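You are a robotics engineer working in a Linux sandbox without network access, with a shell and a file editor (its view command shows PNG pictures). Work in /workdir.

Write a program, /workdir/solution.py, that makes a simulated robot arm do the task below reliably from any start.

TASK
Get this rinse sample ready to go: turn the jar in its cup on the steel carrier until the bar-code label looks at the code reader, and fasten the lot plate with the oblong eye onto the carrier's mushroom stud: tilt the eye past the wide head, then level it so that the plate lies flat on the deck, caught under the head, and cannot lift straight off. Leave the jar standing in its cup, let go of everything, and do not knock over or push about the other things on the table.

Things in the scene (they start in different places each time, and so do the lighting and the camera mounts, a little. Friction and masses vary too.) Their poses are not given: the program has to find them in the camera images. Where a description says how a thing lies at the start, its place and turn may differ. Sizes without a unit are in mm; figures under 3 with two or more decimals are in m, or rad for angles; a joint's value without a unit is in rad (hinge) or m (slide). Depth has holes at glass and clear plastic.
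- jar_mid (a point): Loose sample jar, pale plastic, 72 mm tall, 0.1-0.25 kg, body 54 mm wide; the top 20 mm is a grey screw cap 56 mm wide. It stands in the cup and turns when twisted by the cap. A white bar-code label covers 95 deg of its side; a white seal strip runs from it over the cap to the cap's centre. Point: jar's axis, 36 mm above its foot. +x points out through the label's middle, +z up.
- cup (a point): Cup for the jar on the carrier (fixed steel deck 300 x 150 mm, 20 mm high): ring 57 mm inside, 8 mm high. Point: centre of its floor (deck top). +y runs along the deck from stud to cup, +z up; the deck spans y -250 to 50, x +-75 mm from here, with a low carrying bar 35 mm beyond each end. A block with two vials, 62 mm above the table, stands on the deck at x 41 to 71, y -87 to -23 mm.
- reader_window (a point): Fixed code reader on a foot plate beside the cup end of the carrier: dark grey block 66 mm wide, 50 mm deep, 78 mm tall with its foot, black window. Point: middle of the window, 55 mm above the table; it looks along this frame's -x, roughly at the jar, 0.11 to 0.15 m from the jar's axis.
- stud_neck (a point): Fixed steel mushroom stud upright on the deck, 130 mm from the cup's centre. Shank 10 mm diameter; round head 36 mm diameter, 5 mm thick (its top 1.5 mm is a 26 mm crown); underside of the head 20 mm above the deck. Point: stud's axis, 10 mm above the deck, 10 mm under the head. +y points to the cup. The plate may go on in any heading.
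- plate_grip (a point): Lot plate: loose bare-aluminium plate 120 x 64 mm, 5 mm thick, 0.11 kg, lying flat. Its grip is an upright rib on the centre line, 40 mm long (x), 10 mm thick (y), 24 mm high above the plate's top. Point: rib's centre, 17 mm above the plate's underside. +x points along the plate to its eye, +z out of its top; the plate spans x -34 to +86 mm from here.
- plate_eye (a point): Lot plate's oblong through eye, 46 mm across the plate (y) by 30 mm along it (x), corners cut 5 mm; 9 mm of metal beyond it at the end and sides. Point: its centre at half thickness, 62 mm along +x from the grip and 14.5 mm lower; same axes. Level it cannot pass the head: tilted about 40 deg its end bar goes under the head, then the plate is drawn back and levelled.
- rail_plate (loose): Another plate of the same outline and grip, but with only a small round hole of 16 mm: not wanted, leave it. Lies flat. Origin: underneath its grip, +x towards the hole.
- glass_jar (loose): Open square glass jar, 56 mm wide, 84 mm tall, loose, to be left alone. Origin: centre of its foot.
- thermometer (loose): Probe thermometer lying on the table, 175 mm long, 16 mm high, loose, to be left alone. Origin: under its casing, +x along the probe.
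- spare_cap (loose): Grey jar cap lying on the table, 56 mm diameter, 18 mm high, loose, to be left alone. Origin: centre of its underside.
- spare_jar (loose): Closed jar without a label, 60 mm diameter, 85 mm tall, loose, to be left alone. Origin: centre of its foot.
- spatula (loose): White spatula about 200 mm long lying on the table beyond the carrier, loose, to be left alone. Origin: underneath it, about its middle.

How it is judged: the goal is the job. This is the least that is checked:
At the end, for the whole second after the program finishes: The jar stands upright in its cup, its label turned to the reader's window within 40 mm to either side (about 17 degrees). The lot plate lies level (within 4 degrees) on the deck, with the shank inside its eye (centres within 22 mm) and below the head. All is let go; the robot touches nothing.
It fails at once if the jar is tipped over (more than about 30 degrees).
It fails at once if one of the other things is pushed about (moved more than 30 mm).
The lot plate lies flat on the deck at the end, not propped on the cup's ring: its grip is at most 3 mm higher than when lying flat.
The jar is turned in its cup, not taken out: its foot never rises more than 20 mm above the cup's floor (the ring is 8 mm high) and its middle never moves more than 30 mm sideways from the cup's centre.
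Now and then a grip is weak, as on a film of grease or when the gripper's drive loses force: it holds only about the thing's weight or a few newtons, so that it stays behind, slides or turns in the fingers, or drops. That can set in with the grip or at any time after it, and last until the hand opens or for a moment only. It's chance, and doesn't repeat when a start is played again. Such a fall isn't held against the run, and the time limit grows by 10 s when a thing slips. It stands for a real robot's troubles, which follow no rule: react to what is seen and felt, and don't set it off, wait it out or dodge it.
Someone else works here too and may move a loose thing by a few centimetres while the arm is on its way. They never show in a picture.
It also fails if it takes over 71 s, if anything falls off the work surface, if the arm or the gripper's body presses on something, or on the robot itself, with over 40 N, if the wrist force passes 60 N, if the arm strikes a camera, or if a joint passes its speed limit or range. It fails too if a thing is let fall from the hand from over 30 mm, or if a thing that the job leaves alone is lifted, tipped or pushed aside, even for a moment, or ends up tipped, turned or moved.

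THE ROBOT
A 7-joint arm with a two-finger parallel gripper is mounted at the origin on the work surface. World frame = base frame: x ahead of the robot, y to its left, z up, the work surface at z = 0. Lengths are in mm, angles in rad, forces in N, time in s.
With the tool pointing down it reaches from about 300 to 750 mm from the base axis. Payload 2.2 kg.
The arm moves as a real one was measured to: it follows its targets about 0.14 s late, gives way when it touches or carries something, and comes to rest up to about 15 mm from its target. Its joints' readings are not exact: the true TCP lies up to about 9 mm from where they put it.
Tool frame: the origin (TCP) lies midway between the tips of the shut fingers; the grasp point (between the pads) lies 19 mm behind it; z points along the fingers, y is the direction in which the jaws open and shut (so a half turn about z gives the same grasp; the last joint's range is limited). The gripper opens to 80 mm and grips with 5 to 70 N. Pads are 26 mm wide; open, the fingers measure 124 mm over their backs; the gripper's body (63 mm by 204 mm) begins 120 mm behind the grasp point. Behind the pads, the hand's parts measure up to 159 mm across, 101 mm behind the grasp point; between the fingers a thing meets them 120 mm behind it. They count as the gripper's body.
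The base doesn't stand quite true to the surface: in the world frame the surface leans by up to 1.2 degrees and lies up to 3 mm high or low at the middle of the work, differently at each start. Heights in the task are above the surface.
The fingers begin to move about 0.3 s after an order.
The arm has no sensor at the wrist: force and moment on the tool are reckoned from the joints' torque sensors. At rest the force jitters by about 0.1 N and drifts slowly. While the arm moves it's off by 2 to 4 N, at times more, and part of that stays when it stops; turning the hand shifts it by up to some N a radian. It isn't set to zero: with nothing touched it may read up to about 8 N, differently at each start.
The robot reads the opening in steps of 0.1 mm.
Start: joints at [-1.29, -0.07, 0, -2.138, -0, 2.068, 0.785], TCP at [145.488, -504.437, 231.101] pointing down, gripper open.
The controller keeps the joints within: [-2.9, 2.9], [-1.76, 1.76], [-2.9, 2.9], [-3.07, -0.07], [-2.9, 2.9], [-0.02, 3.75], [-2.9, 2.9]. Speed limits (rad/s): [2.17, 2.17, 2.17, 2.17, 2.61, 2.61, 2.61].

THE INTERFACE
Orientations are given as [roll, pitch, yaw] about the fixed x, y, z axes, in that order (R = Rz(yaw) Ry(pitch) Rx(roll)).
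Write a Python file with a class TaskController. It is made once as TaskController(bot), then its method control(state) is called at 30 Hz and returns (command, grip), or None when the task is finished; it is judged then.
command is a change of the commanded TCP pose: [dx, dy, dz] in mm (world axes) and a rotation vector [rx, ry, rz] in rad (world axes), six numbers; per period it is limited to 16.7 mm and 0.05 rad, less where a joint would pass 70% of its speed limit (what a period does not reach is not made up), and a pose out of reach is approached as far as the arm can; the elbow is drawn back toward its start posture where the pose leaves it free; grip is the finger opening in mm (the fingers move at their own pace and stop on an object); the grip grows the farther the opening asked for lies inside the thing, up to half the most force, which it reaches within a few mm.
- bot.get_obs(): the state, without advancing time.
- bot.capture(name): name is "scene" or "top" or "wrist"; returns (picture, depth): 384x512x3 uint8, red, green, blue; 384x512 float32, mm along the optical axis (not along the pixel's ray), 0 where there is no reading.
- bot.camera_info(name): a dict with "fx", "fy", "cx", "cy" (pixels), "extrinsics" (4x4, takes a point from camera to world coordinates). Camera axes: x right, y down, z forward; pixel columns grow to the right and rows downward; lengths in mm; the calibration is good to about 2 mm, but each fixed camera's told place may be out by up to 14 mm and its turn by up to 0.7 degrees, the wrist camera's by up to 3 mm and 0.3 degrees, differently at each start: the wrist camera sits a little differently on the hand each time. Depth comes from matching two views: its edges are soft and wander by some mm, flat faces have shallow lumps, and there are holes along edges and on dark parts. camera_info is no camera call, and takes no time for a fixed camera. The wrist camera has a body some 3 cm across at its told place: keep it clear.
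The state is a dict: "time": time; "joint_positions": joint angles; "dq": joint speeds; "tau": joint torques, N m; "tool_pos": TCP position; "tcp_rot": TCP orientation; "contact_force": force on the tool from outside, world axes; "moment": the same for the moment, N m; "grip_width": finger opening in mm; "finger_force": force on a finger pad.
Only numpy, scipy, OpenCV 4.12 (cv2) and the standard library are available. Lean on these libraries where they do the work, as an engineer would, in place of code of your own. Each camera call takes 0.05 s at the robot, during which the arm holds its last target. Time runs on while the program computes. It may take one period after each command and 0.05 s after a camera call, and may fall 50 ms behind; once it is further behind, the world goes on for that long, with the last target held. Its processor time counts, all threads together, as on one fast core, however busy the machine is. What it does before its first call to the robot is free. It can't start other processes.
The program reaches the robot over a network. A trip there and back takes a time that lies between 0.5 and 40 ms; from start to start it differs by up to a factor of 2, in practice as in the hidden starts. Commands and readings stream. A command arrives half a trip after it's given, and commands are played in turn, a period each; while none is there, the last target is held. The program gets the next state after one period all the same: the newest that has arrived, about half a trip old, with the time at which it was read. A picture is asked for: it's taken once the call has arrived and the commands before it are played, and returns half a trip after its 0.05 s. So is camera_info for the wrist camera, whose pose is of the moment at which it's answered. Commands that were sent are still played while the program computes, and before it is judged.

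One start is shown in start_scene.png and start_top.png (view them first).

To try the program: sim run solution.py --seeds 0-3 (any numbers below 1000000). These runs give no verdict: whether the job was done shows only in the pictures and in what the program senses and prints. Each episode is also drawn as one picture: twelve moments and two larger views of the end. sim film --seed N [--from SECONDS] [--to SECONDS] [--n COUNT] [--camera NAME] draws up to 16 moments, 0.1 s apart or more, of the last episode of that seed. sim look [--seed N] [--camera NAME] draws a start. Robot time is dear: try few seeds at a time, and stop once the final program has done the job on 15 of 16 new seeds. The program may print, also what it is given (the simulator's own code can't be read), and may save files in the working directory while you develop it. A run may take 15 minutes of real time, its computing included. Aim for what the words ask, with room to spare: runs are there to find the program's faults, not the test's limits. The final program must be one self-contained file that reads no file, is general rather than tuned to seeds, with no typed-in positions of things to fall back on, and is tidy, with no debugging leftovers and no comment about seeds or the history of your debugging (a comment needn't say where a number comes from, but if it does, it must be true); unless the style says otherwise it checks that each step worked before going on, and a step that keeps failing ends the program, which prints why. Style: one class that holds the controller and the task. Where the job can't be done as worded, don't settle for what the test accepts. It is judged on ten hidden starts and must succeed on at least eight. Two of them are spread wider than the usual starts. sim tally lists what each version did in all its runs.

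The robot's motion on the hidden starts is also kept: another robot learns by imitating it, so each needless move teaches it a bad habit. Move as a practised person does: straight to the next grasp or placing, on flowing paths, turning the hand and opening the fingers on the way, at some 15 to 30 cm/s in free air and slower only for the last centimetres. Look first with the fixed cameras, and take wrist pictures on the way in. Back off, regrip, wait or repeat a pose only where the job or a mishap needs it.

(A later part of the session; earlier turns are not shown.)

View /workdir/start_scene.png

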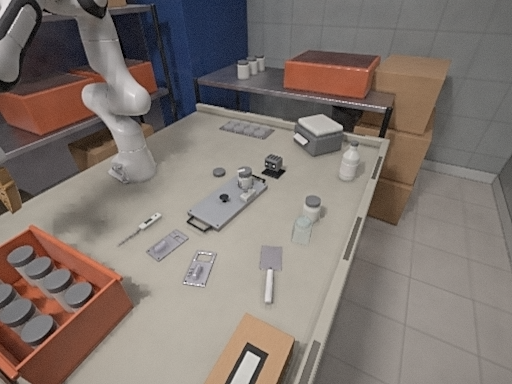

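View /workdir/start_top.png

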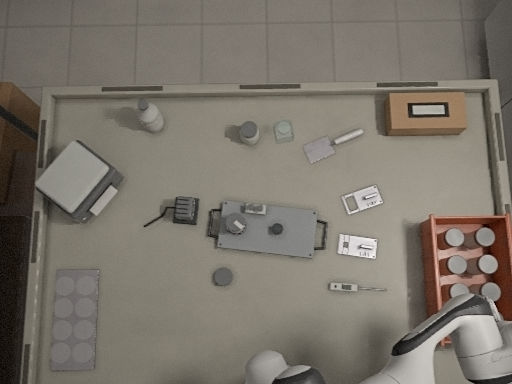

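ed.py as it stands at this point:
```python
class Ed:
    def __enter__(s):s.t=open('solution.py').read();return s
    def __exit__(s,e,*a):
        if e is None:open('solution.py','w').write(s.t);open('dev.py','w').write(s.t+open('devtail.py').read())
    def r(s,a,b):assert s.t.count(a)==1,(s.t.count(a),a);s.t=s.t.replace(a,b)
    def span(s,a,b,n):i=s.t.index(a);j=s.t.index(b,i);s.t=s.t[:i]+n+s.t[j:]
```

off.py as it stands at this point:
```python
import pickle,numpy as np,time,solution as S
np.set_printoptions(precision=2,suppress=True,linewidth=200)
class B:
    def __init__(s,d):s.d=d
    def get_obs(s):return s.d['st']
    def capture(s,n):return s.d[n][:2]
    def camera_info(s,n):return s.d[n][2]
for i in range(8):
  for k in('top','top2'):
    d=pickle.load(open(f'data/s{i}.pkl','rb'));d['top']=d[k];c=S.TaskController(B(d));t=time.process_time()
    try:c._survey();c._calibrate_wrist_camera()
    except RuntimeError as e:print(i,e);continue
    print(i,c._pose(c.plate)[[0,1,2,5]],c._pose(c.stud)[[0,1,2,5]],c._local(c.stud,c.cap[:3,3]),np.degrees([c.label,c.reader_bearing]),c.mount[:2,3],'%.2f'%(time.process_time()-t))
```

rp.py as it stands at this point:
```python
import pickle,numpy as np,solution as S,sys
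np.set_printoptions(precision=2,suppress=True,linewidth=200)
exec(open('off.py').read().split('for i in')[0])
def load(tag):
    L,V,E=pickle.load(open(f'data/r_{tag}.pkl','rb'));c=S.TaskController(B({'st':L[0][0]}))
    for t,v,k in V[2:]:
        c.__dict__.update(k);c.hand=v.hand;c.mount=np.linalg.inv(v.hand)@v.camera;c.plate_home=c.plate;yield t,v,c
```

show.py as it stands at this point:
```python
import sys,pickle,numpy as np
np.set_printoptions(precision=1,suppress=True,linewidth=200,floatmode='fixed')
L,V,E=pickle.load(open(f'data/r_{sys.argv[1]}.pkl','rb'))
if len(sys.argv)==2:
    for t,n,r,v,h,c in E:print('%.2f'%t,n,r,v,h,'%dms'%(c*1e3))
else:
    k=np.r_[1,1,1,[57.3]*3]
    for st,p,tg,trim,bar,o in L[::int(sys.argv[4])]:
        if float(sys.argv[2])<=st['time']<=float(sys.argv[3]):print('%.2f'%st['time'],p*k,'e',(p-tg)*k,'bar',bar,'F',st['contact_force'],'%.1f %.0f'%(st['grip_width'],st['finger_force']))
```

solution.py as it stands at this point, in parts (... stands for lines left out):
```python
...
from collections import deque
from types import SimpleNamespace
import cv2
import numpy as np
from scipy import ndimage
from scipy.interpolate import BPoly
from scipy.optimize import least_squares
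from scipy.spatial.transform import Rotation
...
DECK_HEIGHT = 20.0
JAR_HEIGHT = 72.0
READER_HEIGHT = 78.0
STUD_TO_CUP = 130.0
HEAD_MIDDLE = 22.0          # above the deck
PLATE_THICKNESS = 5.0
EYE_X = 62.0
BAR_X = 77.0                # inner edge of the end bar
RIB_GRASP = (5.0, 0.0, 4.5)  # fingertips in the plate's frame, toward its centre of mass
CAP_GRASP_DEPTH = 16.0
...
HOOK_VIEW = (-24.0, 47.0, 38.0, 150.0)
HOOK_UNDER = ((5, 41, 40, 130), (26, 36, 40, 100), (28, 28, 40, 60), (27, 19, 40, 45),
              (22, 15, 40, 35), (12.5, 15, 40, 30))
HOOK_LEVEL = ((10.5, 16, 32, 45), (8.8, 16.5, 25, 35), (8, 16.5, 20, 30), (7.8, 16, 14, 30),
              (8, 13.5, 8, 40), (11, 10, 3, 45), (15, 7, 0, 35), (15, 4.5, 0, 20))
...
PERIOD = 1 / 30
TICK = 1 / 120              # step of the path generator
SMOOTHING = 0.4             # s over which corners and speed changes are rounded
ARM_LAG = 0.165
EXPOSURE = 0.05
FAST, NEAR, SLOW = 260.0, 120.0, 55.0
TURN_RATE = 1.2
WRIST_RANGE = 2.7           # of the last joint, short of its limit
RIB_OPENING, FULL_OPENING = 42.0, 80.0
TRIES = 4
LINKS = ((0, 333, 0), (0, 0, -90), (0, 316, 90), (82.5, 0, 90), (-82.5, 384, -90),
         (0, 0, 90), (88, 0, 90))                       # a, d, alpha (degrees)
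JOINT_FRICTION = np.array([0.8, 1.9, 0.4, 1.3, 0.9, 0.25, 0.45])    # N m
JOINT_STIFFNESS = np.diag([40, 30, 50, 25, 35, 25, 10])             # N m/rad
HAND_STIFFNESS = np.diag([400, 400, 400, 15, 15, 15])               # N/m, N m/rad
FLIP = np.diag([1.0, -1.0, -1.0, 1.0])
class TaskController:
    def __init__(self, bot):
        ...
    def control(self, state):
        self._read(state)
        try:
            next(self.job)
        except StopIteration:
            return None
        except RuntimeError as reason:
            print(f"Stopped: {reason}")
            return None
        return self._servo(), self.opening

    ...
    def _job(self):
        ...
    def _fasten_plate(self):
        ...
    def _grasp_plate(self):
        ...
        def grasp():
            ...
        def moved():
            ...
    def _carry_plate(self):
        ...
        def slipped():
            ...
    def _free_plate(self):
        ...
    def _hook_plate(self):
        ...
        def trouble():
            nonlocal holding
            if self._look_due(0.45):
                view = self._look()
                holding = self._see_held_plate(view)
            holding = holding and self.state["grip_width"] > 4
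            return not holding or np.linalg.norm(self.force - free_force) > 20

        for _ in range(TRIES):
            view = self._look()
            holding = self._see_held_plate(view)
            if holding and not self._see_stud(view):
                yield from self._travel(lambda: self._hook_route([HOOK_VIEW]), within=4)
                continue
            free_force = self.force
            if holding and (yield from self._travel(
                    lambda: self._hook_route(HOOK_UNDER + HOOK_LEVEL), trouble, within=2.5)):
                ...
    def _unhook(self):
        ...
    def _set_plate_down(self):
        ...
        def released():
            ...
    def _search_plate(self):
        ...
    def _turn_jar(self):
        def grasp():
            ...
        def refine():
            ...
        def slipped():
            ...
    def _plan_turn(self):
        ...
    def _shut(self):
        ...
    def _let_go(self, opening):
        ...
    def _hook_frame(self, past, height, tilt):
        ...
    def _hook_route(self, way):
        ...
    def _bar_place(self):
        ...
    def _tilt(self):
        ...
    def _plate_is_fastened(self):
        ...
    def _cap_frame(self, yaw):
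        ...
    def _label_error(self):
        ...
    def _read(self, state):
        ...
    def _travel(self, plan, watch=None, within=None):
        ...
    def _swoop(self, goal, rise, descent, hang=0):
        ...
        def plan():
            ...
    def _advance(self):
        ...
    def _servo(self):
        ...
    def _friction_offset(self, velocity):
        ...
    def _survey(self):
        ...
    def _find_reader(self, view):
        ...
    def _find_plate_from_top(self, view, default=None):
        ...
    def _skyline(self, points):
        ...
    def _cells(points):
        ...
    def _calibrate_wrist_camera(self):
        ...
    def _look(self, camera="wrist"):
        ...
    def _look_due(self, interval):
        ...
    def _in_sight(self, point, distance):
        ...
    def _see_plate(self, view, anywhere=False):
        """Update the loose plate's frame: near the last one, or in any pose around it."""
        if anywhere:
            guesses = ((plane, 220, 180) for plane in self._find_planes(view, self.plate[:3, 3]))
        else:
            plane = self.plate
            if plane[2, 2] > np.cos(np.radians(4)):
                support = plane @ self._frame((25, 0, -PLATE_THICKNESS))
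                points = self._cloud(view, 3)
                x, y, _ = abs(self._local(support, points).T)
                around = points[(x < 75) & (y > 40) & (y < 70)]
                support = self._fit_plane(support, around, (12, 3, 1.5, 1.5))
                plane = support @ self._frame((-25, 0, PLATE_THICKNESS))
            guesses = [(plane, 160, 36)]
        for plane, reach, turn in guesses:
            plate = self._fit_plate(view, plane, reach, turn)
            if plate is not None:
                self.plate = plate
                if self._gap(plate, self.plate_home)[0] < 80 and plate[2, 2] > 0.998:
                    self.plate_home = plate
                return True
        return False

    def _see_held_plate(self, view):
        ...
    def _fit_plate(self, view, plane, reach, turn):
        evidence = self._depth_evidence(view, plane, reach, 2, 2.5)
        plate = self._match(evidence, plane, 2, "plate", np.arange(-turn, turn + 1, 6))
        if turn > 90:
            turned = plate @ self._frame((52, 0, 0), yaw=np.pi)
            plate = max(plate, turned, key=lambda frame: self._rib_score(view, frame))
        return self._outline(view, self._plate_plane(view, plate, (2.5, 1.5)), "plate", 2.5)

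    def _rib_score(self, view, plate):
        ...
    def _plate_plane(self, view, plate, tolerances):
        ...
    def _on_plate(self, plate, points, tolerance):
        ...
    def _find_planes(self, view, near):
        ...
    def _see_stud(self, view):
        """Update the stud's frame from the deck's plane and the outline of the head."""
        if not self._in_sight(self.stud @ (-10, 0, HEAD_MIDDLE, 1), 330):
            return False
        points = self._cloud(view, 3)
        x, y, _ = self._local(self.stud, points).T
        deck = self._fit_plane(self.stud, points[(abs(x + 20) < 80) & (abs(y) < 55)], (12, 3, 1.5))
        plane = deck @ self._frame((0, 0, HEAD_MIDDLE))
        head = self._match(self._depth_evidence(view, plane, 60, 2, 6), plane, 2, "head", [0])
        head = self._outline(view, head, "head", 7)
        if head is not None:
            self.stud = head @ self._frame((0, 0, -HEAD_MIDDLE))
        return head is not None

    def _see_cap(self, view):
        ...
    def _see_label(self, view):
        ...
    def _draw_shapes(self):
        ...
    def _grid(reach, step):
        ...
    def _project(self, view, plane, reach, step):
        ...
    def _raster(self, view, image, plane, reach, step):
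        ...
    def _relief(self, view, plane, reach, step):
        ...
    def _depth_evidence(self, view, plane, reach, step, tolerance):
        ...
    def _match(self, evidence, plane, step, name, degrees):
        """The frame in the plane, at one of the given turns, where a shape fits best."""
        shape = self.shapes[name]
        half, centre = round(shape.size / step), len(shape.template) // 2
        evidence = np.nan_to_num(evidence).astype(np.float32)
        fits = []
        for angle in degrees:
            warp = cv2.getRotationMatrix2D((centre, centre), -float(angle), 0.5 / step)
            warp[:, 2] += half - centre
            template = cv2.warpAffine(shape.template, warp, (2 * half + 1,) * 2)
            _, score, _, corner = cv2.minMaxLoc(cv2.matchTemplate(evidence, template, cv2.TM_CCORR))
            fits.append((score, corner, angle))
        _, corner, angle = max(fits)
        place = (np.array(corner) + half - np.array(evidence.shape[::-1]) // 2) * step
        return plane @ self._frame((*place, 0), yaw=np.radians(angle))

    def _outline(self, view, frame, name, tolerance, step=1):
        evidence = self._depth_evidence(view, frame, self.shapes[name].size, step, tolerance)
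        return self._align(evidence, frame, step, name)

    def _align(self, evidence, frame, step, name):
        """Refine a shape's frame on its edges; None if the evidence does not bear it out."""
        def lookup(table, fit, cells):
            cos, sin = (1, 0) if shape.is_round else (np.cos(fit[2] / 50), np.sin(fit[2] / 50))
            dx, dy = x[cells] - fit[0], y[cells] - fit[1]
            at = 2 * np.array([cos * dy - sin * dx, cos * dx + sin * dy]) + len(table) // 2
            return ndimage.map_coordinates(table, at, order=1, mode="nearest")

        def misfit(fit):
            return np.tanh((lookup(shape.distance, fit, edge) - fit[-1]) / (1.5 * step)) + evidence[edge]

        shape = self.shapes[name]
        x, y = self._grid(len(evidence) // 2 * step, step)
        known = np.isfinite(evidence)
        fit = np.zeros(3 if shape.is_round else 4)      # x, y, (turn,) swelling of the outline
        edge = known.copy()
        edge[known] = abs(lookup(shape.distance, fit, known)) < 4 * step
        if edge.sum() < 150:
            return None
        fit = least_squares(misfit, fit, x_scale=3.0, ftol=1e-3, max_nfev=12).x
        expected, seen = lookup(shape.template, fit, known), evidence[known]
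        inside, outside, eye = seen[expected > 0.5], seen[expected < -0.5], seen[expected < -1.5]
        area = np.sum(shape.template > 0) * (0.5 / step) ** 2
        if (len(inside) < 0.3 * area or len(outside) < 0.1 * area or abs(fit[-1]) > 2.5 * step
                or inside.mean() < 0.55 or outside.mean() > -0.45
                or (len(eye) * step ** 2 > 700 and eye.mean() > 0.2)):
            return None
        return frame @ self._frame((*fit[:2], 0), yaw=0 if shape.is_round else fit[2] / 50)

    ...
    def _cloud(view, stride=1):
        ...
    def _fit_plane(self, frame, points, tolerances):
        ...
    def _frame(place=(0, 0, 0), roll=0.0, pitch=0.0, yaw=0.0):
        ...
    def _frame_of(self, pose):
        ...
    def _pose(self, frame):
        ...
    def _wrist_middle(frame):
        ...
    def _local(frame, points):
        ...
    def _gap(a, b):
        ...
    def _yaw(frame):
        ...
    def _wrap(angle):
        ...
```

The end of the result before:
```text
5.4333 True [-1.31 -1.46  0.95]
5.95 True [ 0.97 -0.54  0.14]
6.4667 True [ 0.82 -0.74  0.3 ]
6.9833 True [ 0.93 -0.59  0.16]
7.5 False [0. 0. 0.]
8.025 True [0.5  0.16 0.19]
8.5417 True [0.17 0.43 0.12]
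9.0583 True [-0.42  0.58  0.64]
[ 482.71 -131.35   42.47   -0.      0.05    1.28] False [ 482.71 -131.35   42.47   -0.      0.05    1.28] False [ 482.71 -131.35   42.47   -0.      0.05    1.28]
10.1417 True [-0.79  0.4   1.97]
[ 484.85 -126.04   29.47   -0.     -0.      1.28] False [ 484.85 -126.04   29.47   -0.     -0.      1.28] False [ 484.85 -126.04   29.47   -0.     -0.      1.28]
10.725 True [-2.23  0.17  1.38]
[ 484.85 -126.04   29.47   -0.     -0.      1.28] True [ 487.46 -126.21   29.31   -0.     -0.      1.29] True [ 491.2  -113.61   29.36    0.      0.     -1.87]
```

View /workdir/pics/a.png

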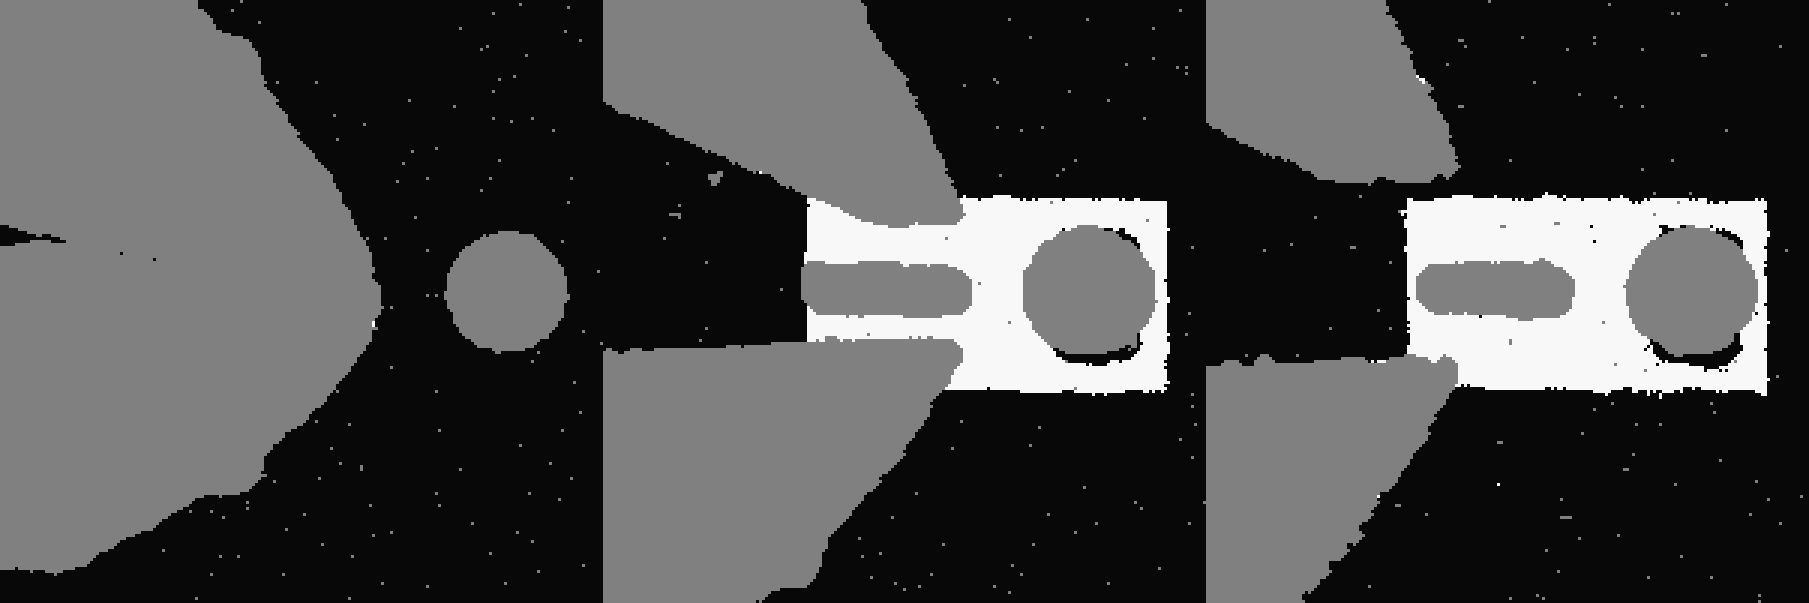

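```bash
cd /workdir; python3 - <<'E'
from ed import Ed
with Ed() as e:
    e.r('''        evidence = np.nan_to_num(evidence).astype(np.float32)
''','''        face, empty = np.float32(evidence > 0), np.float32(evidence < 0)
''')
    e.r('''            _, score, _, corner = cv2.minMaxLoc(cv2.matchTemplate(evidence, template, cv2.TM_CCORR))
''','''            scores = (cv2.matchTemplate(face, template, cv2.TM_CCORR)
                      - 2 * cv2.matchTemplate(empty, np.maximum(template, 0), cv2.TM_CCORR))
            _, score, _, corner = cv2.minMaxLoc(scores)
''')
    e.span('    def _outline','        def lookup','''    def _outline(self, view, frame, name, tolerance, step=1):
        """Refine a shape's frame on its edges; None if the picture does not bear it out."""
''')
    e.r('''        x, y = self._grid(len(evidence) // 2 * step, step)
''','''        evidence = self._depth_evidence(view, frame, shape.size, step, tolerance)
        x, y = self._grid(shape.size, step)
''')
    e.span('        inside, outside, eye =','            return None','''        expected[abs(lookup(shape.distance, fit, known)) < 1.5 * step] = 0
        inside, outside, eye = seen[expected > 0.5], seen[expected < -0.5], seen[expected < -1.5]
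        area = np.sum(shape.template > 0) * (0.5 / step) ** 2
        if (len(inside) < 0.18 * area or len(outside) < 0.08 * area or abs(fit[-1]) > 2.5 * step
                or inside.mean() < 0.8 or outside.mean() > -0.5
                or (len(eye) * step ** 2 > 600 and eye.mean() > 0.2)):
''')
    e.r('guesses = [(plane, 160, 36)]','guesses = [(plane, 160, 30)]')
    e.r('''        evidence = self._depth_evidence(view, plane, reach, 2, 2.5)
        plate = self._match(evidence, plane, 2,''','''        evidence = self._depth_evidence(view, plane, reach, 2.5, 2.5)
        plate = self._match(evidence, plane, 2.5,''')
    e.r('''                holding = self._see_held_plate(view)
            holding = holding and''','''                holding = self._see_held_plate(view)
                if self._tilt() > np.radians(33):
                    self._see_stud(view)
            holding = holding and''')
    e.r('within=2.5','within=4')
    e.r('''        deck = self._fit_plane(self.stud, points[(abs(x + 20) < 80) & (abs(y) < 55)], (12, 3, 1.5))
''','''        bare = (abs(x + 20) < 80) & (abs(y) < 55) & ~self._on_plate(self.plate, points, 3)
        deck = self._fit_plane(self.stud, points[bare], (20, 8, 3, 1.5))
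''')
E
python3 off.py | cut -c1-120; python3 - <<'E'
from rp import *
for t,v,c in load(24095):
    if t<3 or 10<t<13: print(t,c._see_plate(v),c._pose(c.plate),c._see_plate(v,True),c._pose(c.plate))
E
sim run dev.py --seeds 0
```

```text
0 [ 572.12 -387.2     5.      0.97] [504.34 -64.29  23.73   1.29] [129.8   -2.01  72.  ] [-39.73  72.88] [73.17 16.53] 0
0 [ 571.8  -387.29    5.06    0.97] [505.47 -64.29  23.84   1.28] [129.92   2.23  72.  ] [-38.11  71.66] [73.17 16.53] 0
1 [ 509.87 -284.03  -11.07    1.47] [464.55 170.4    8.9    1.84] [128.04   0.2   72.  ] [-94.33 104.01] [72.3  13.37] 0
1 [ 510.14 -284.13  -11.02    1.48] [465.04 169.51   8.85   1.84] [128.47   1.19  72.  ] [-95.3  103.21] [72.3  13.37] 0
2 [ 535.47 -379.78    2.35    1.3 ] [601.97  -2.09  24.19   1.33] [129.46   2.67  72.  ] [113.87  81.12] [73.79 15.92] 0
2 [ 535.67 -379.67    2.3     1.31] [602.07  -2.51  24.     1.33] [131.1    2.83  72.  ] [118.89  81.36] [73.79 15.92] 0
3 [ 447.88 -350.64    6.01    1.93] [457.01  91.01  19.65   1.64] [131.31   0.85  72.  ] [170.    85.62] [71.26 15.57] 0
3 [ 448.12 -350.23    6.29    1.94] [455.72  89.85  19.92   1.65] [133.71  -4.86  72.  ] [175.53  86.61] [71.26 15.57] 0
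4 [ 410.32 -291.33    0.35    1.73] [527.78   7.33  13.17   1.29] [134.02   2.44  72.  ] [176.52  65.09] [70.85 15.6 ] 0
4 [ 410.4  -291.13    0.47    1.74] [530.32   7.45  13.33   1.3 ] [132.05   5.69  72.  ] [172.08  64.54] [70.85 15.6 ] 0
5 [ 631.5  -277.75   -9.43    1.87] [570.07  -0.75  10.56   1.41] [126.01   2.21  72.  ] [115.04  93.6 ] [69.6  16.26] 0
5 [ 631.28 -277.3    -9.03    1.86] [571.35  -1.02  10.87   1.43] [128.45   1.79  72.  ] [122.97  93.64] [69.6  16.26] 0
6 [ 571.79 -368.75    7.32    1.77] [653.94 -60.76  20.19   1.5 ] [127.43   3.29  72.  ] [-134.94   80.22] [71.57 16.48]
6 [ 571.79 -368.75    7.3     1.77] [654.23 -61.51  20.26   1.51] [129.25  -0.24  72.  ] [-138.19   79.81] [71.57 16.48]
7 [ 517.56 -352.13    4.38    1.94] [520.33  27.33  25.16   1.4 ] [126.06   4.36  72.  ] [ 1.68 72.86] [71.52 14.67] 0.5
7 [ 517.73 -352.36    4.39    1.94] [520.22  28.49  25.13   1.41] [125.02  -0.06  72.  ] [ 0.67 74.27] [71.52 14.67] 0.6
1.7583 True [ 572.37 -393.1     6.33    0.     -0.      0.99] True [ 572.34 -393.18    6.31    0.     -0.      0.99]
2.1083 True [ 572.87 -393.22    6.76   -0.      0.      0.99] True [ 572.79 -393.19    6.74   -0.      0.      0.99]
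2.4583 True [ 573.86 -393.15    7.45    0.      0.      0.99] True [ 573.95 -393.19    7.44   -0.      0.      0.99]
2.8083 True [ 573.57 -392.65    7.48    0.      0.      0.99] True [ 573.46 -392.48    7.47    0.      0.      0.98]
10.1417 True [ 487.83 -125.32   29.52   -0.     -0.      1.29] True [ 487.8  -125.4    29.47   -0.     -0.      1.29]
10.725 True [ 487.47 -126.22   29.31   -0.     -0.      1.29] True [ 487.38 -126.54   29.32   -0.     -0.      1.29]
11.075 False [ 491.21 -113.63   29.38    0.      0.     -1.87] True [ 487.71 -126.56   29.31    0.     -0.      1.29]
11.4333 False [ 490.96 -114.41   29.28    0.     -0.     -1.87] True [ 488.12 -126.52   29.27   -0.     -0.      1.29]
11.7833 False [ 491.9  -113.81   29.3     0.      0.     -1.87] True [ 488.   -126.2    29.29   -0.     -0.      1.29]
12.1667 False [ 491.91 -112.88   29.37    0.      0.     -1.86] True [ 488.2  -126.28   29.39   -0.     -0.01    1.29]
12.55 False [ 492.18 -113.41   29.51   -0.      0.01   -1.87] True [ 488.23 -126.51   29.32   -0.01   -0.01    1.29]
12.9333 True [503.01 -75.74  29.73   0.     0.01  -1.85] True [ 488.33 -126.41   29.46   -0.     -0.01    1.29]
seed 0: ran (1.55 s, 0.15 s of it while the program computed)
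  peaks (forces smoothed over 0.04 s; joint_speed as a share of its limit): {'wrist_N': 0.05, 'joint_speed': 0.0}
  printed:
    Traceback (most recent call last):
      File "/workdir/dev.py", line 859, in control
        try:r=super().control(st)
              ~~~~~~~~~~~~~~~^^^^
      File "/workdir/dev.py", line 85, in control
        return self._servo(), self.opening
               ~~~~~~~~~~~^^
      File "/workdir/dev.py", line 413, in _servo
        before, now, after = self.targets[2], self.targets[8], self.targets[14]
                                                               ~~~~~~~~~~~~^^^^
    IndexError: deque index out of range
    Traceback (most recent call last):
      File "/workdir/dev.py", line 859, in control
        try:r=super().control(st)
              ~~~~~~~~~~~~~~~^^^^
      File "/workdir/dev.py", line 85, in control
        return self._servo(), self.opening
               ~~~~~~~~~~~^^
      File "/workdir/dev.py", line 413, in _servo
        before, now, after = self.targets[2], self.targets[8], self.targets[14]
                                                               ~~~~~~~~~~~~^^^^
    IndexError: deque index out of range
    
    log 24095
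1 run
```

```bash
cd /workdir; python3 - <<'E'
from ed import Ed
with Ed() as e:
    e.r('''        self.targets = deque([self.lead], maxlen=round(ARM_LAG / TICK))
''','''        lag = round(ARM_LAG / TICK)
        self.targets = deque([self.lead] * lag, maxlen=lag)
''')
    e.r('''            if plate is not None:
                self.plate = plate
''','''            if plate is not None and self._has_eye(view, plate):
                self.plate = plate
''')
    e.r('''    def _rib_score''','''    def _has_eye(self, view, plate):
        """Whether the wide eye is seen open, or else the stud's head is what covers it."""
        eye = plate @ self._frame((EYE_X, 0, 0))
        return (np.mean(self._relief(view, eye, 13, 1) < -2.5) > 0.5
                or np.linalg.norm(eye[:2, 3] - self.stud[:2, 3]) < 35)

    def _rib_score''')
    e.r('''        inside, outside, eye = seen[expected > 0.5], seen[expected < -0.5], seen[expected < -1.5]
''','''        inside, outside = seen[expected > 0.5], seen[expected < -0.5]
''')
    e.r('''outside.mean() > -0.5
                or (len(eye) * step ** 2 > 600 and eye.mean() > 0.2)):''','outside.mean() > -0.5):')
E
sim run dev.py --seeds 0; python3 show.py 24095; python3 show.py 24095 2.4 20 4
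```

```text
seed 0: ran (16.49 s, 0.23 s of it while the program computed)
  peaks (forces smoothed over 0.04 s; joint_speed as a share of its limit): {'wrist_N': 4.59, 'joint_speed': 0.55}
  printed:
    Done: plate on the stud, label -0.4 deg from the reader's window.
    log 24095
seed 0 drawn, picture: /workdir/pics/film_13_0.png
1 run
0.05 _see_label True [-39.7   0.0] [ 145.5 -504.4  231.3] 4ms
1.80 _see_plate True [ 572.3 -393.1    6.4    0.1   -0.1   56.5] [ 441.4 -420.3  164.7] 59ms
2.15 _see_plate True [ 572.7 -393.5    6.7    0.1   -0.0   56.8] [ 514.8 -403.4  128.5] 68ms
2.50 _see_plate True [ 573.2 -392.9    7.5    0.1    0.1   56.2] [ 572.6 -390.3   63.5] 75ms
2.88 _see_plate True [ 573.6 -392.7    7.5    0.0   -0.0   56.7] [ 578.4 -391.6   31.0] 68ms
3.93 _see_held_plate True [-5.2  0.3 -3.1 -0.0  0.2  0.1] [ 576.5 -388.4   10.8] 43ms
4.32 _see_held_plate True [-5.1  0.2 -3.1  0.0  0.1  0.3] [ 574.5 -386.7   26.7] 45ms
4.32 _see_stud False [504.3 -64.3  23.7   0.5  -0.5  73.7] [ 574.5 -386.7   26.7] 0ms
4.71 _see_held_plate True [-4.8  0.3 -3.0 -0.0  0.3  0.2] [ 558.7 -319.9   85.6] 36ms
4.71 _see_stud False [504.3 -64.3  23.7   0.5  -0.5  73.7] [ 558.7 -319.9   85.6] 0ms
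5.09 _see_held_plate True [-4.6  0.3 -3.0  0.1  0.2  0.2] [ 517.7 -229.0  112.2] 43ms
5.09 _see_stud False [504.3 -64.3  23.7   0.5  -0.5  73.7] [ 517.7 -229.0  112.2] 0ms
5.47 _see_held_plate True [-4.8  0.6 -3.0  0.1  0.2 -0.1] [ 486.5 -156.3  118.3] 40ms
5.47 _see_stud True [505.6 -65.9  24.8  -0.1  -0.4  73.7] [ 486.5 -156.3  118.3] 15ms
5.53 _see_held_plate True [-4.8 -0.0 -3.0  0.1  0.2  0.5] [ 484.5 -151.6  118.3] 43ms
5.53 _see_stud True [505.8 -65.9  24.7  -0.1  -0.3  73.7] [ 484.5 -151.6  118.3] 15ms
6.04 _see_held_plate True [-4.8  0.3 -2.9  0.0  0.3  0.1] [ 492.7 -111.4  112.2] 39ms
6.04 _see_stud True [506.0 -65.0  24.9  -0.0  -0.4  73.7] [ 492.7 -111.4  112.2] 11ms
6.56 _see_held_plate True [-5.0  0.2 -3.0  0.1  0.1  0.2] [499.0 -93.1  93.0] 40ms
6.56 _see_stud True [506.5 -64.9  24.9  -0.0  -0.5  73.7] [499.0 -93.1  93.0] 12ms
7.08 _see_held_plate True [-4.7  0.2 -3.0  0.0  0.2  0.3] [ 494.9 -103.6   87.3] 38ms
7.08 _see_stud True [506.3 -65.2  24.9  -0.1  -0.4  73.7] [ 494.9 -103.6   87.3] 12ms
7.60 _see_held_plate True [-5.0  0.4 -3.0 -0.0  0.1  0.1] [ 489.0 -119.3   75.5] 39ms
8.12 _see_held_plate True [-4.9  0.3 -3.1  0.1  0.1  0.2] [ 488.9 -123.6   58.4] 43ms
8.63 _see_held_plate True [-5.3  0.1 -3.1  0.0  0.1  0.2] [ 489.9 -123.8   37.1] 39ms
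9.22 _see_plate True [ 489.7 -125.1   29.5   -0.2   -0.2   73.9] [ 491.4 -120.2   32.5] 67ms
10.07 _see_label True [-42.2  72.9] [509.1 -52.1 112.5] 0ms
10.07 _see_cap True [542.0  56.6  97.9  -0.1  -0.4  73.7] [509.1 -52.1 112.5] 16ms
10.45 _see_label True [-48.1  72.9] [534.5  30.9 130.3] 0ms
10.45 _see_cap True [543.4  57.6  98.3  -0.1  -0.4  73.7] [534.5  30.9 130.3] 15ms
11.88 _see_label True [-46.7  72.9] [543.8  57.7  82.6] 0ms
12.56 _see_label True [-21.6  72.9] [544.5  57.6  82.6] 2ms
13.21 _see_label True [21.7 72.9] [544.2  57.8  82.6] 3ms
13.89 _see_label False [21.7 72.9] [543.8  56.9  82.6] 0ms
15.11 _see_label True [73.3 72.9] [543.1  57.6 134.6] 0ms
15.11 _see_cap True [542.4  56.2  98.5  -0.1  -0.4  73.7] [543.1  57.6 134.6] 13ms
2.53 [ 574.4 -390.3   59.2    0.2   -0.4   56.0] e [ 4.2  0.4 -5.2  0.1 -0.3  0.9] bar [0.0 0.0 0.0] F [ -9.1 -11.3  -1.9] 42.0 0
2.67 [ 578.0 -391.1   45.4    0.1   -0.2   57.0] e [ 3.8 -1.5 -3.0  0.0 -0.2  0.7] bar [0.0 0.0 0.0] F [ -8.4 -11.0  -2.6] 42.0 0
2.80 [ 578.0 -391.4   35.1    0.1    0.3   57.1] e [ 2.3 -2.5 -2.6  0.1  0.2  0.7] bar [0.0 0.0 0.0] F [ -8.5 -12.3  -2.5] 42.0 0
2.98 [ 578.6 -391.3   27.2    0.0    0.7   56.9] e [ 2.5 -2.6 -0.4 -0.1  0.5  0.7] bar [0.0 0.0 0.0] F [ -7.7 -10.6  -1.8] 42.0 0
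3.12 [ 576.8 -390.5   20.4    0.0    0.4   56.7] e [ 0.6 -1.9  0.1 -0.1  0.4  0.4] bar [0.0 0.0 0.0] F [ -7.8 -11.5  -2.8] 42.0 0
3.25 [ 575.8 -389.7   14.2    0.1    0.0   56.8] e [-0.5 -1.2 -0.0  0.0  0.0  0.1] bar [0.0 0.0 0.0] F [ -8.1 -12.2  -1.1] 42.0 0
3.38 [ 575.8 -389.1   11.8    0.1   -0.1   56.5] e [-0.5 -0.6 -0.2  0.1 -0.1 -0.2] bar [0.0 0.0 0.0] F [ -8.8 -12.3  -1.4] 42.0 0
3.52 [ 576.5 -387.6   11.2    0.2   -0.1   56.4] e [ 0.2  0.9 -0.7  0.1 -0.1 -0.3] bar [0.0 0.0 0.0] F [-10.4 -10.5  -1.6] 35.9 0
3.65 [ 576.7 -387.6   10.8    0.2   -0.1   56.4] e [ 0.4  0.9 -1.2  0.1 -0.1 -0.3] bar [0.0 0.0 0.0] F [-10.0 -11.1  -2.8] 23.0 0
3.78 [ 576.6 -388.2   10.7    0.1   -0.1   56.5] e [ 0.3  0.2 -1.3  0.1 -0.1 -0.2] bar [0.0 0.0 0.0] F [ -9.3 -11.4  -3.0] 9.7 2
3.97 [ 576.6 -388.4   10.8    0.1   -0.1   56.6] e [ 0.3  0.1 -1.2  0.1 -0.0 -0.1] bar [-222.1 -181.2  -12.9] F [ -9.8 -11.5  -3.2] 7.9 35
4.10 [ 576.9 -388.6   11.8    0.0   -0.1   56.7] e [ 0.6 -0.1 -0.5  0.0 -0.0 -0.0] bar [-222.2 -181.4  -11.8] F [ -9.3 -11.1  -4.4] 7.9 35
4.23 [ 576.7 -388.3   18.7   -0.1   -0.1   56.8] e [ 0.4  0.1  1.1 -0.2 -0.1  0.0] bar [-221.9 -181.0   -4.9] F [ -7.2 -13.4  -4.3] 7.9 35
4.42 [ 572.5 -380.5   38.8   -0.0    1.4   57.7] e [-0.3 -1.4 -2.9 -0.1 -0.2  0.2] bar [-215.0 -173.3   13.3] F [ -8.5 -13.2  -4.9] 7.9 35
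4.55 [ 568.8 -360.8   61.2   -0.1    5.7   59.4] e [ 4.5 -4.0 -2.2 -0.2 -0.2  0.0] bar [-197.0 -161.9   30.1] F [ -8.0 -14.2  -3.3] 7.9 35
4.74 [ 555.7 -311.1   89.2    0.1   13.2   62.7] e [ 6.7  5.0  2.2 -0.0 -0.5 -0.2] bar [-153.8 -131.0   48.1] F [ -7.0 -11.5  -2.3] 7.9 35
4.88 [ 539.6 -287.9  100.7    0.3   19.3   65.4] e [ 2.1 -2.2  2.0  0.1 -0.1 -0.2] bar [-137.9 -105.4   52.0] F [ -7.9 -14.2  -0.8] 7.9 35
5.01 [ 526.4 -250.6  107.6    0.5   24.8   68.1] e [ 0.7  3.8 -0.0  0.1 -0.1  0.0] bar [-108.3  -78.8   52.1] F [ -6.7 -12.0  -0.5] 7.9 35
5.19 [ 508.1 -208.8  116.2    0.4   31.0   71.1] e [-1.2  2.3  0.7  0.0 -0.3 -0.0] bar [-76.9 -45.9  53.4] F [ -6.5 -15.0   2.8] 7.9 35
5.33 [ 495.6 -181.3  118.2    0.4   34.6   72.7] e [-3.1  1.7  0.2  0.0 -0.1  0.0] bar [-56.6 -24.5  51.4] F [ -8.5 -11.2  -1.0] 7.9 35
5.56 [ 483.5 -149.8  118.3    0.3   37.1   74.0] e [-3.8  3.1  0.4 -0.1  0.2  0.3] bar [-30.9  -1.4  47.6] F [ -7.2 -11.5   1.3] 7.9 35
5.69 [ 482.0 -146.1  118.5    0.1   37.4   73.8] e [-1.7 -3.6  1.4 -0.2  0.1  0.0] bar [-28.0   1.0  47.5] F [ -6.7 -15.4   1.2] 7.9 35
5.83 [ 484.3 -136.6  117.7   -0.1   38.0   73.6] e [-0.9 -2.4  1.4 -0.1  0.1  0.1] bar [-18.7   1.3  46.1] F [ -7.2 -13.2   1.5] 7.9 35
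5.96 [ 489.8 -121.9  114.9   -0.4   38.9   73.3] e [ 0.1 -2.4  0.2 -0.0  0.0  0.2] bar [-3.8 -0.2 42.3] F [ -6.6 -14.5   2.9] 7.9 35
6.14 [ 495.3 -100.5  109.0   -0.5   39.4   73.1] e [-0.1  0.4 -2.0  0.1 -0.1  0.1] bar [17.0  0.2 35.7] F [ -6.0 -12.4   2.5] 7.9 35
6.28 [499.0 -91.8 105.1  -0.5  39.4  73.2] e [ 1.1  1.0 -1.0 -0.0 -0.0  0.1] bar [26.4 -0.8 31.7] F [ -5.8 -11.2   1.4] 7.9 35
6.41 [499.2 -90.6  99.8  -0.2  39.5  73.5] e [0.4 0.0 0.2 0.0 0.2 0.1] bar [27.4 -0.4 26.2] F [ -6.3 -13.0   2.7] 7.9 35
6.59 [498.5 -93.7  91.8   0.0  39.3  73.5] e [ 0.1 -1.6 -0.5  0.2  0.0 -0.0] bar [23.9 -0.1 18.5] F [ -6.5 -12.1   2.4] 7.9 35
6.72 [496.9 -95.9  88.3   0.1  39.2  73.5] e [-0.7 -0.7 -1.0  0.3 -0.1  0.0] bar [21.5  0.9 15.2] F [ -5.9 -10.8   1.2] 7.9 35
6.86 [496.0 -98.9  87.2  -0.0  39.2  73.3] e [-0.7 -0.1 -1.1  0.2 -0.1 -0.1] bar [18.3  0.7 14.1] F [ -7.1 -10.9   0.8] 7.9 35
6.99 [ 495.5 -102.1   87.8   -0.2   38.9   73.4] e [-0.2  0.4 -0.3  0.1 -0.3  0.0] bar [15.4  0.3 15.0] F [ -7.3 -11.6   0.9] 7.9 35
7.17 [ 494.5 -104.6   85.3   -0.2   36.0   73.5] e [0.5 3.6 0.3 0.1 0.4 0.1] bar [15.6  0.6 15.2] F [ -6.0 -10.6   1.6] 7.9 35
7.31 [ 494.0 -111.1   81.7   -0.2   31.7   73.5] e [1.2 1.3 0.4 0.1 0.3 0.1] bar [12.4 -0.7 15.9] F [ -6.2 -14.0   0.2] 7.9 35
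7.44 [ 491.4 -118.3   79.8   -0.3   27.8   73.2] e [-0.2 -2.4  2.0  0.0 -0.0 -0.0] bar [ 7.4 -0.5 18.2] F [ -5.9 -14.8  -0.4] 7.9 35
7.63 [ 488.5 -119.8   74.7   -0.3   23.3   73.3] e [-2.0 -0.2  2.0 -0.0  0.3  0.0] bar [ 7.5  1.6 18.4] F [ -6.6 -12.4  -0.5] 7.9 35
7.77 [ 489.0 -119.2   69.6   -0.2   19.9   73.4] e [-0.9  2.3  0.4  0.0 -0.2  0.1] bar [10.0  1.5 17.2] F [ -5.4 -11.8  -0.9] 7.9 35
7.90 [ 488.6 -123.2   65.6   -0.2   17.0   73.4] e [-1.1 -0.3  0.1 -0.0 -0.1 -0.1] bar [ 7.3  0.7 16.5] F [ -6.2 -13.0  -0.5] 7.9 35
8.03 [ 488.9 -123.9   61.5   -0.1   14.1   73.5] e [-0.5  0.1 -0.1 -0.0 -0.1 -0.0] bar [ 8.0  0.5 15.9] F [ -5.9 -12.9  -0.5] 7.9 35
8.22 [ 488.7 -123.7   55.2   -0.1    9.9   73.5] e [-0.4  1.5  0.3  0.0  0.1 -0.1] bar [ 9.5  0.8 14.6] F [ -7.7 -13.0  -1.0] 7.9 35
8.35 [ 488.7 -125.1   49.8   -0.2    6.7   73.6] e [-0.4  0.1  0.4 -0.1  0.0  0.0] bar [ 8.8  0.5 13.2] F [ -6.8 -14.9  -2.1] 7.9 35
8.48 [ 488.9 -125.6   43.0   -0.2    3.8   73.5] e [-0.5 -1.5 -0.7  0.0  0.0 -0.0] bar [ 8.9  0.0 10.1] F [ -5.7 -14.7  -2.4] 7.9 35
8.67 [ 490.1 -123.4   36.3   -0.2    1.0   73.5] e [ 0.0 -1.8 -1.1  0.0  0.2  0.0] bar [11.2 -0.7  6.8] F [ -8.3 -13.8  -3.3] 7.9 35
8.80 [ 491.2 -121.5   33.7   -0.2   -0.2   73.5] e [ 0.8 -1.2 -0.2 -0.0  0.1  0.0] bar [13.5 -1.2  5.8] F [ -6.3 -13.7  -3.5] 7.9 35
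8.93 [ 491.1 -121.1   32.5   -0.2   -0.3   73.5] e [ 0.6 -1.3  0.2 -0.0  0.2  0.1] bar [13.8 -0.9  4.8] F [ -7.2 -13.9  -2.6] 7.9 35
9.07 [ 491.3 -120.4   32.5   -0.2   -0.4   73.6] e [ 0.9 -0.7  0.4 -0.0  0.1  0.2] bar [14.6 -0.8  4.8] F [ -8.4 -15.2  -2.8] 9.2 9
9.25 [ 491.4 -120.2   32.5   -0.2   -0.4   73.6] e [ 0.9 -0.5  0.4 -0.0  0.1  0.2] bar [14.7 -0.8  4.8] F [ -8.1 -14.8  -1.7] 25.2 0
9.38 [ 491.6 -120.3   32.9   -0.2   -0.4   73.6] e [ 1.1 -0.6  0.5 -0.1  0.1  0.2] bar [14.7 -1.0  5.1] F [ -8.0 -14.3  -3.3] 38.4 0
9.52 [ 491.5 -120.1   38.5   -0.2   -0.4   73.6] e [ 1.0 -0.4  0.7 -0.1  0.1  0.2] bar [14.9 -0.9 10.7] F [ -6.6 -14.5  -4.4] 41.8 0
9.65 [ 491.2 -118.4   51.5   -0.2   -0.5   73.2] e [ 0.5  0.6 -0.4 -0.1  0.0 -0.2] bar [16.5 -0.6 23.9] F [ -8.2 -16.5  -3.0] 51.2 0
9.78 [ 494.2 -108.2   71.4   -0.1   -0.7   73.1] e [ 0.8  1.5 -0.1 -0.0 -0.2 -0.3] bar [27.4 -0.9 43.9] F [ -7.5 -16.2  -3.1] 64.3 0
9.92 [500.6 -86.4  92.9  -0.1  -0.8  73.1] e [ 0.2 -0.2  0.8 -0.1 -0.3 -0.4] bar [50.3 -0.9 65.4] F [ -6.4 -15.4  -0.5] 77.2 0
10.10 [511.1 -44.7 115.7  -0.1  -0.8  73.3] e [-1.2  1.0  1.9 -0.2 -0.3 -0.1] bar [93.4  1.0 88.0] F [ -5.8 -12.7   0.8] 79.9 0
10.23 [518.4 -16.3 125.6   0.1  -0.6  73.3] e [-3.0 -1.7  0.8 -0.1 -0.1 -0.2] bar [122.8   1.9  97.4] F [ -6.9 -14.8  -2.0] 80.0 0
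10.37 [529.6  14.9 131.4  -0.1  -0.5  73.4] e [-0.3  0.4  0.6 -0.2 -0.0  0.0] bar [155.9   0.2 102.8] F [ -7.3 -13.0  -1.3] 80.0 0
10.55 [537.8  43.9 125.5  -0.0  -0.3  73.5] e [-0.8 -1.1 -0.4  0.1  0.1  0.1] bar [186.0   0.5  96.4] F [ -7.6 -13.2  -0.9] 80.0 0
10.68 [541.9  55.0 114.5  -0.0  -0.4  73.4] e [-0.0 -0.1  0.4  0.1  0.1  0.0] bar [197.7  -0.3  85.3] F [ -5.6 -13.0  -1.9] 80.0 0
10.82 [543.2  58.9 102.6   0.1  -0.4  73.4] e [-0.1  1.5 -1.8  0.2 -0.0  0.0] bar [201.7  -0.4  73.6] F [ -7.1 -13.8  -1.1] 80.0 0
10.95 [544.2  58.3  94.9   0.1  -0.5  73.4] e [ 0.8  0.6 -2.1  0.2 -0.1 -0.1] bar [201.3  -1.7  66.0] F [ -6.2 -13.3  -3.8] 80.0 0
11.08 [544.0  57.5  89.1   0.0  -0.5  73.4] e [ 0.6 -0.2 -0.6  0.1 -0.1 -0.1] bar [200.6  -1.7  60.2] F [ -7.7 -14.2  -3.4] 80.0 0
11.22 [543.8  58.0  84.4   0.0  -0.5  73.4] e [ 0.3  0.3  0.4  0.1 -0.1 -0.0] bar [200.9  -1.2  55.5] F [ -8.2 -14.0  -4.0] 80.0 0
11.35 [543.8  58.1  82.7   0.0  -0.5  73.4] e [ 0.3  0.3  0.4  0.1 -0.1  0.0] bar [201.0  -1.3  53.8] F [ -9.0 -13.7  -3.2] 80.0 0
11.48 [543.9  57.9  82.7  -0.0  -0.5  73.4] e [ 0.4  0.2  0.4  0.1 -0.0  0.0] bar [200.8  -1.3  53.7] F [ -8.4 -14.0  -3.8] 76.7 0
11.62 [543.9  57.8  82.7  -0.0  -0.4  73.4] e [0.4 0.1 0.3 0.1 0.0 0.0] bar [200.7  -1.4  53.6] F [ -8.4 -13.4  -3.1] 64.2 0
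11.75 [543.8  57.8  82.6  -0.0  -0.4  73.5] e [0.3 0.0 0.3 0.1 0.0 0.0] bar [200.7  -1.3  53.5] F [ -8.2 -13.8  -2.2] 52.7 35
11.94 [543.8  57.7  82.6  -0.0  -0.3  73.5] e [ 0.3 -0.0  0.2  0.1  0.1  0.1] bar [200.6  -1.3  53.4] F [ -8.1 -13.5  -0.3] 52.7 35
12.07 [544.0  57.6  82.6  -0.1  -0.3  74.5] e [ 0.5 -0.1  0.3  0.0  0.1  0.5] bar [200.6  -0.2  53.4] F [ -6.8 -13.2  -2.2] 52.7 35
12.21 [544.3  57.5  82.6  -0.2  -0.3  78.9] e [ 0.8 -0.2  0.3 -0.0  0.1  0.1] bar [200.2   5.0  53.4] F [ -6.6 -13.1  -1.1] 52.7 35
12.34 [544.5  57.6  82.6  -0.3  -0.3  87.0] e [ 0.9 -0.2  0.3 -0.1  0.1 -0.5] bar [198.6  14.8  53.4] F [ -6.6 -13.5   1.3] 52.7 35
12.47 [544.5  57.6  82.6  -0.3  -0.3  96.1] e [ 1.0 -0.2  0.3 -0.0  0.1 -0.5] bar [195.0  25.6  53.4] F [ -2.8 -15.3   1.2] 52.7 35
12.66 [544.5  57.7  82.6  -0.4  -0.2 107.2] e [ 0.9 -0.1  0.2 -0.0  0.1 -2.0] bar [188.5  37.9  53.4] F [ -2.1 -16.0   0.1] 52.7 35
12.79 [544.4  57.9  82.6  -0.4  -0.2 116.8] e [ 0.8  0.2  0.2 -0.0  0.0 -1.6] bar [181.3  47.4  53.5] F [ -0.8 -15.4  -0.4] 52.7 35
12.93 [544.3  57.7  82.6  -0.5  -0.2 127.4] e [ 0.8 -0.1  0.2 -0.1 -0.1 -0.1] bar [171.1  56.1  53.6] F [  0.4 -16.4   1.1] 52.7 35
13.06 [544.3  57.5  82.6  -0.6  -0.2 137.1] e [ 0.8 -0.2  0.3 -0.2 -0.1  0.3] bar [160.6  62.3  53.7] F [  2.1 -15.1   2.3] 52.7 35
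13.24 [544.2  57.8  82.7  -0.7  -0.1 149.0] e [ 0.7  0.0  0.3 -0.3 -0.1 -0.3] bar [146.8  67.6  53.8] F [  0.8 -16.3   0.3] 52.7 35
13.38 [544.1  57.8  82.6  -0.6   0.0 157.0] e [ 0.6  0.1  0.3 -0.2 -0.1 -1.5] bar [137.0  69.5  53.7] F [  3.2 -13.2   0.9] 52.7 35
13.51 [544.0  57.8  82.6  -0.6   0.1 167.3] e [ 0.5  0.0  0.3 -0.2 -0.0 -0.4] bar [124.1  69.9  53.6] F [  4.3 -12.8   2.3] 52.7 35
13.64 [544.0  57.3  82.6  -0.5   0.2 177.5] e [ 0.4 -0.5  0.3 -0.1  0.0  0.6] bar [111.0  67.8  53.6] F [  4.9 -14.4   0.6] 52.7 35
13.78 [543.9  57.0  82.6  -0.4   0.3 186.2] e [ 0.4 -0.7  0.3 -0.1  0.0  0.4] bar [100.4  64.3  53.5] F [  6.3 -10.8   2.8] 52.7 35
13.96 [543.8  57.0  82.6  -0.4   0.3 193.2] e [ 0.3 -0.8  0.3 -0.1  0.0  0.5] bar [92.5 60.5 53.5] F [  4.3 -10.1   2.0] 52.7 35
14.09 [543.7  57.1  82.6  -0.4   0.3 193.8] e [ 0.2 -0.7  0.3 -0.1  0.0  0.8] bar [91.9 60.3 53.5] F [ 6.4 -9.7  1.2] 52.7 35
14.22 [543.7  57.0  82.6  -0.4   0.3 193.8] e [ 0.1 -0.7  0.2 -0.1  0.0  0.8] bar [91.9 60.3 53.5] F [ 6.6 -8.3 -0.3] 54.0 6
14.36 [541.5  57.8  81.0  -0.4   0.1 193.9] e [-2.0  0.1 -1.3 -0.1 -0.2  0.9] bar [92.0 62.6 52.2] F [ 7.8 -9.0 -2.7] 65.2 0
14.49 [541.0  58.7  80.7  -0.4   0.1 193.7] e [-2.5  0.9 -1.6 -0.1 -0.2  0.7] bar [92.7 63.3 52.0] F [  8.1 -10.2  -2.3] 77.6 0
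14.62 [541.9  58.2  83.8  -0.3   0.3 193.7] e [-1.6  0.4 -1.0 -0.0 -0.0  0.7] bar [92.6 62.3 54.8] F [  7.9 -10.1  -4.2] 79.9 0
14.76 [542.0  57.4  95.0  -0.3   0.3 193.3] e [-1.5 -0.3 -1.0 -0.0  0.0  0.3] bar [92.4 62.3 66.0] F [ 8.0 -9.7 -4.8] 80.0 0
14.89 [543.0  57.6 111.6  -0.3   0.4 193.1] e [-0.5 -0.2 -0.2  0.0  0.1  0.1] bar [93.2 61.4 82.4] F [ 8.7 -9.3 -2.8] 80.0 0
15.03 [543.3  57.8 127.7  -0.2   0.5 192.9] e [-0.2  0.0  0.5  0.1  0.2 -0.1] bar [93.7 61.3 98.4] F [ 7.7 -8.8 -2.2] 80.0 0
```

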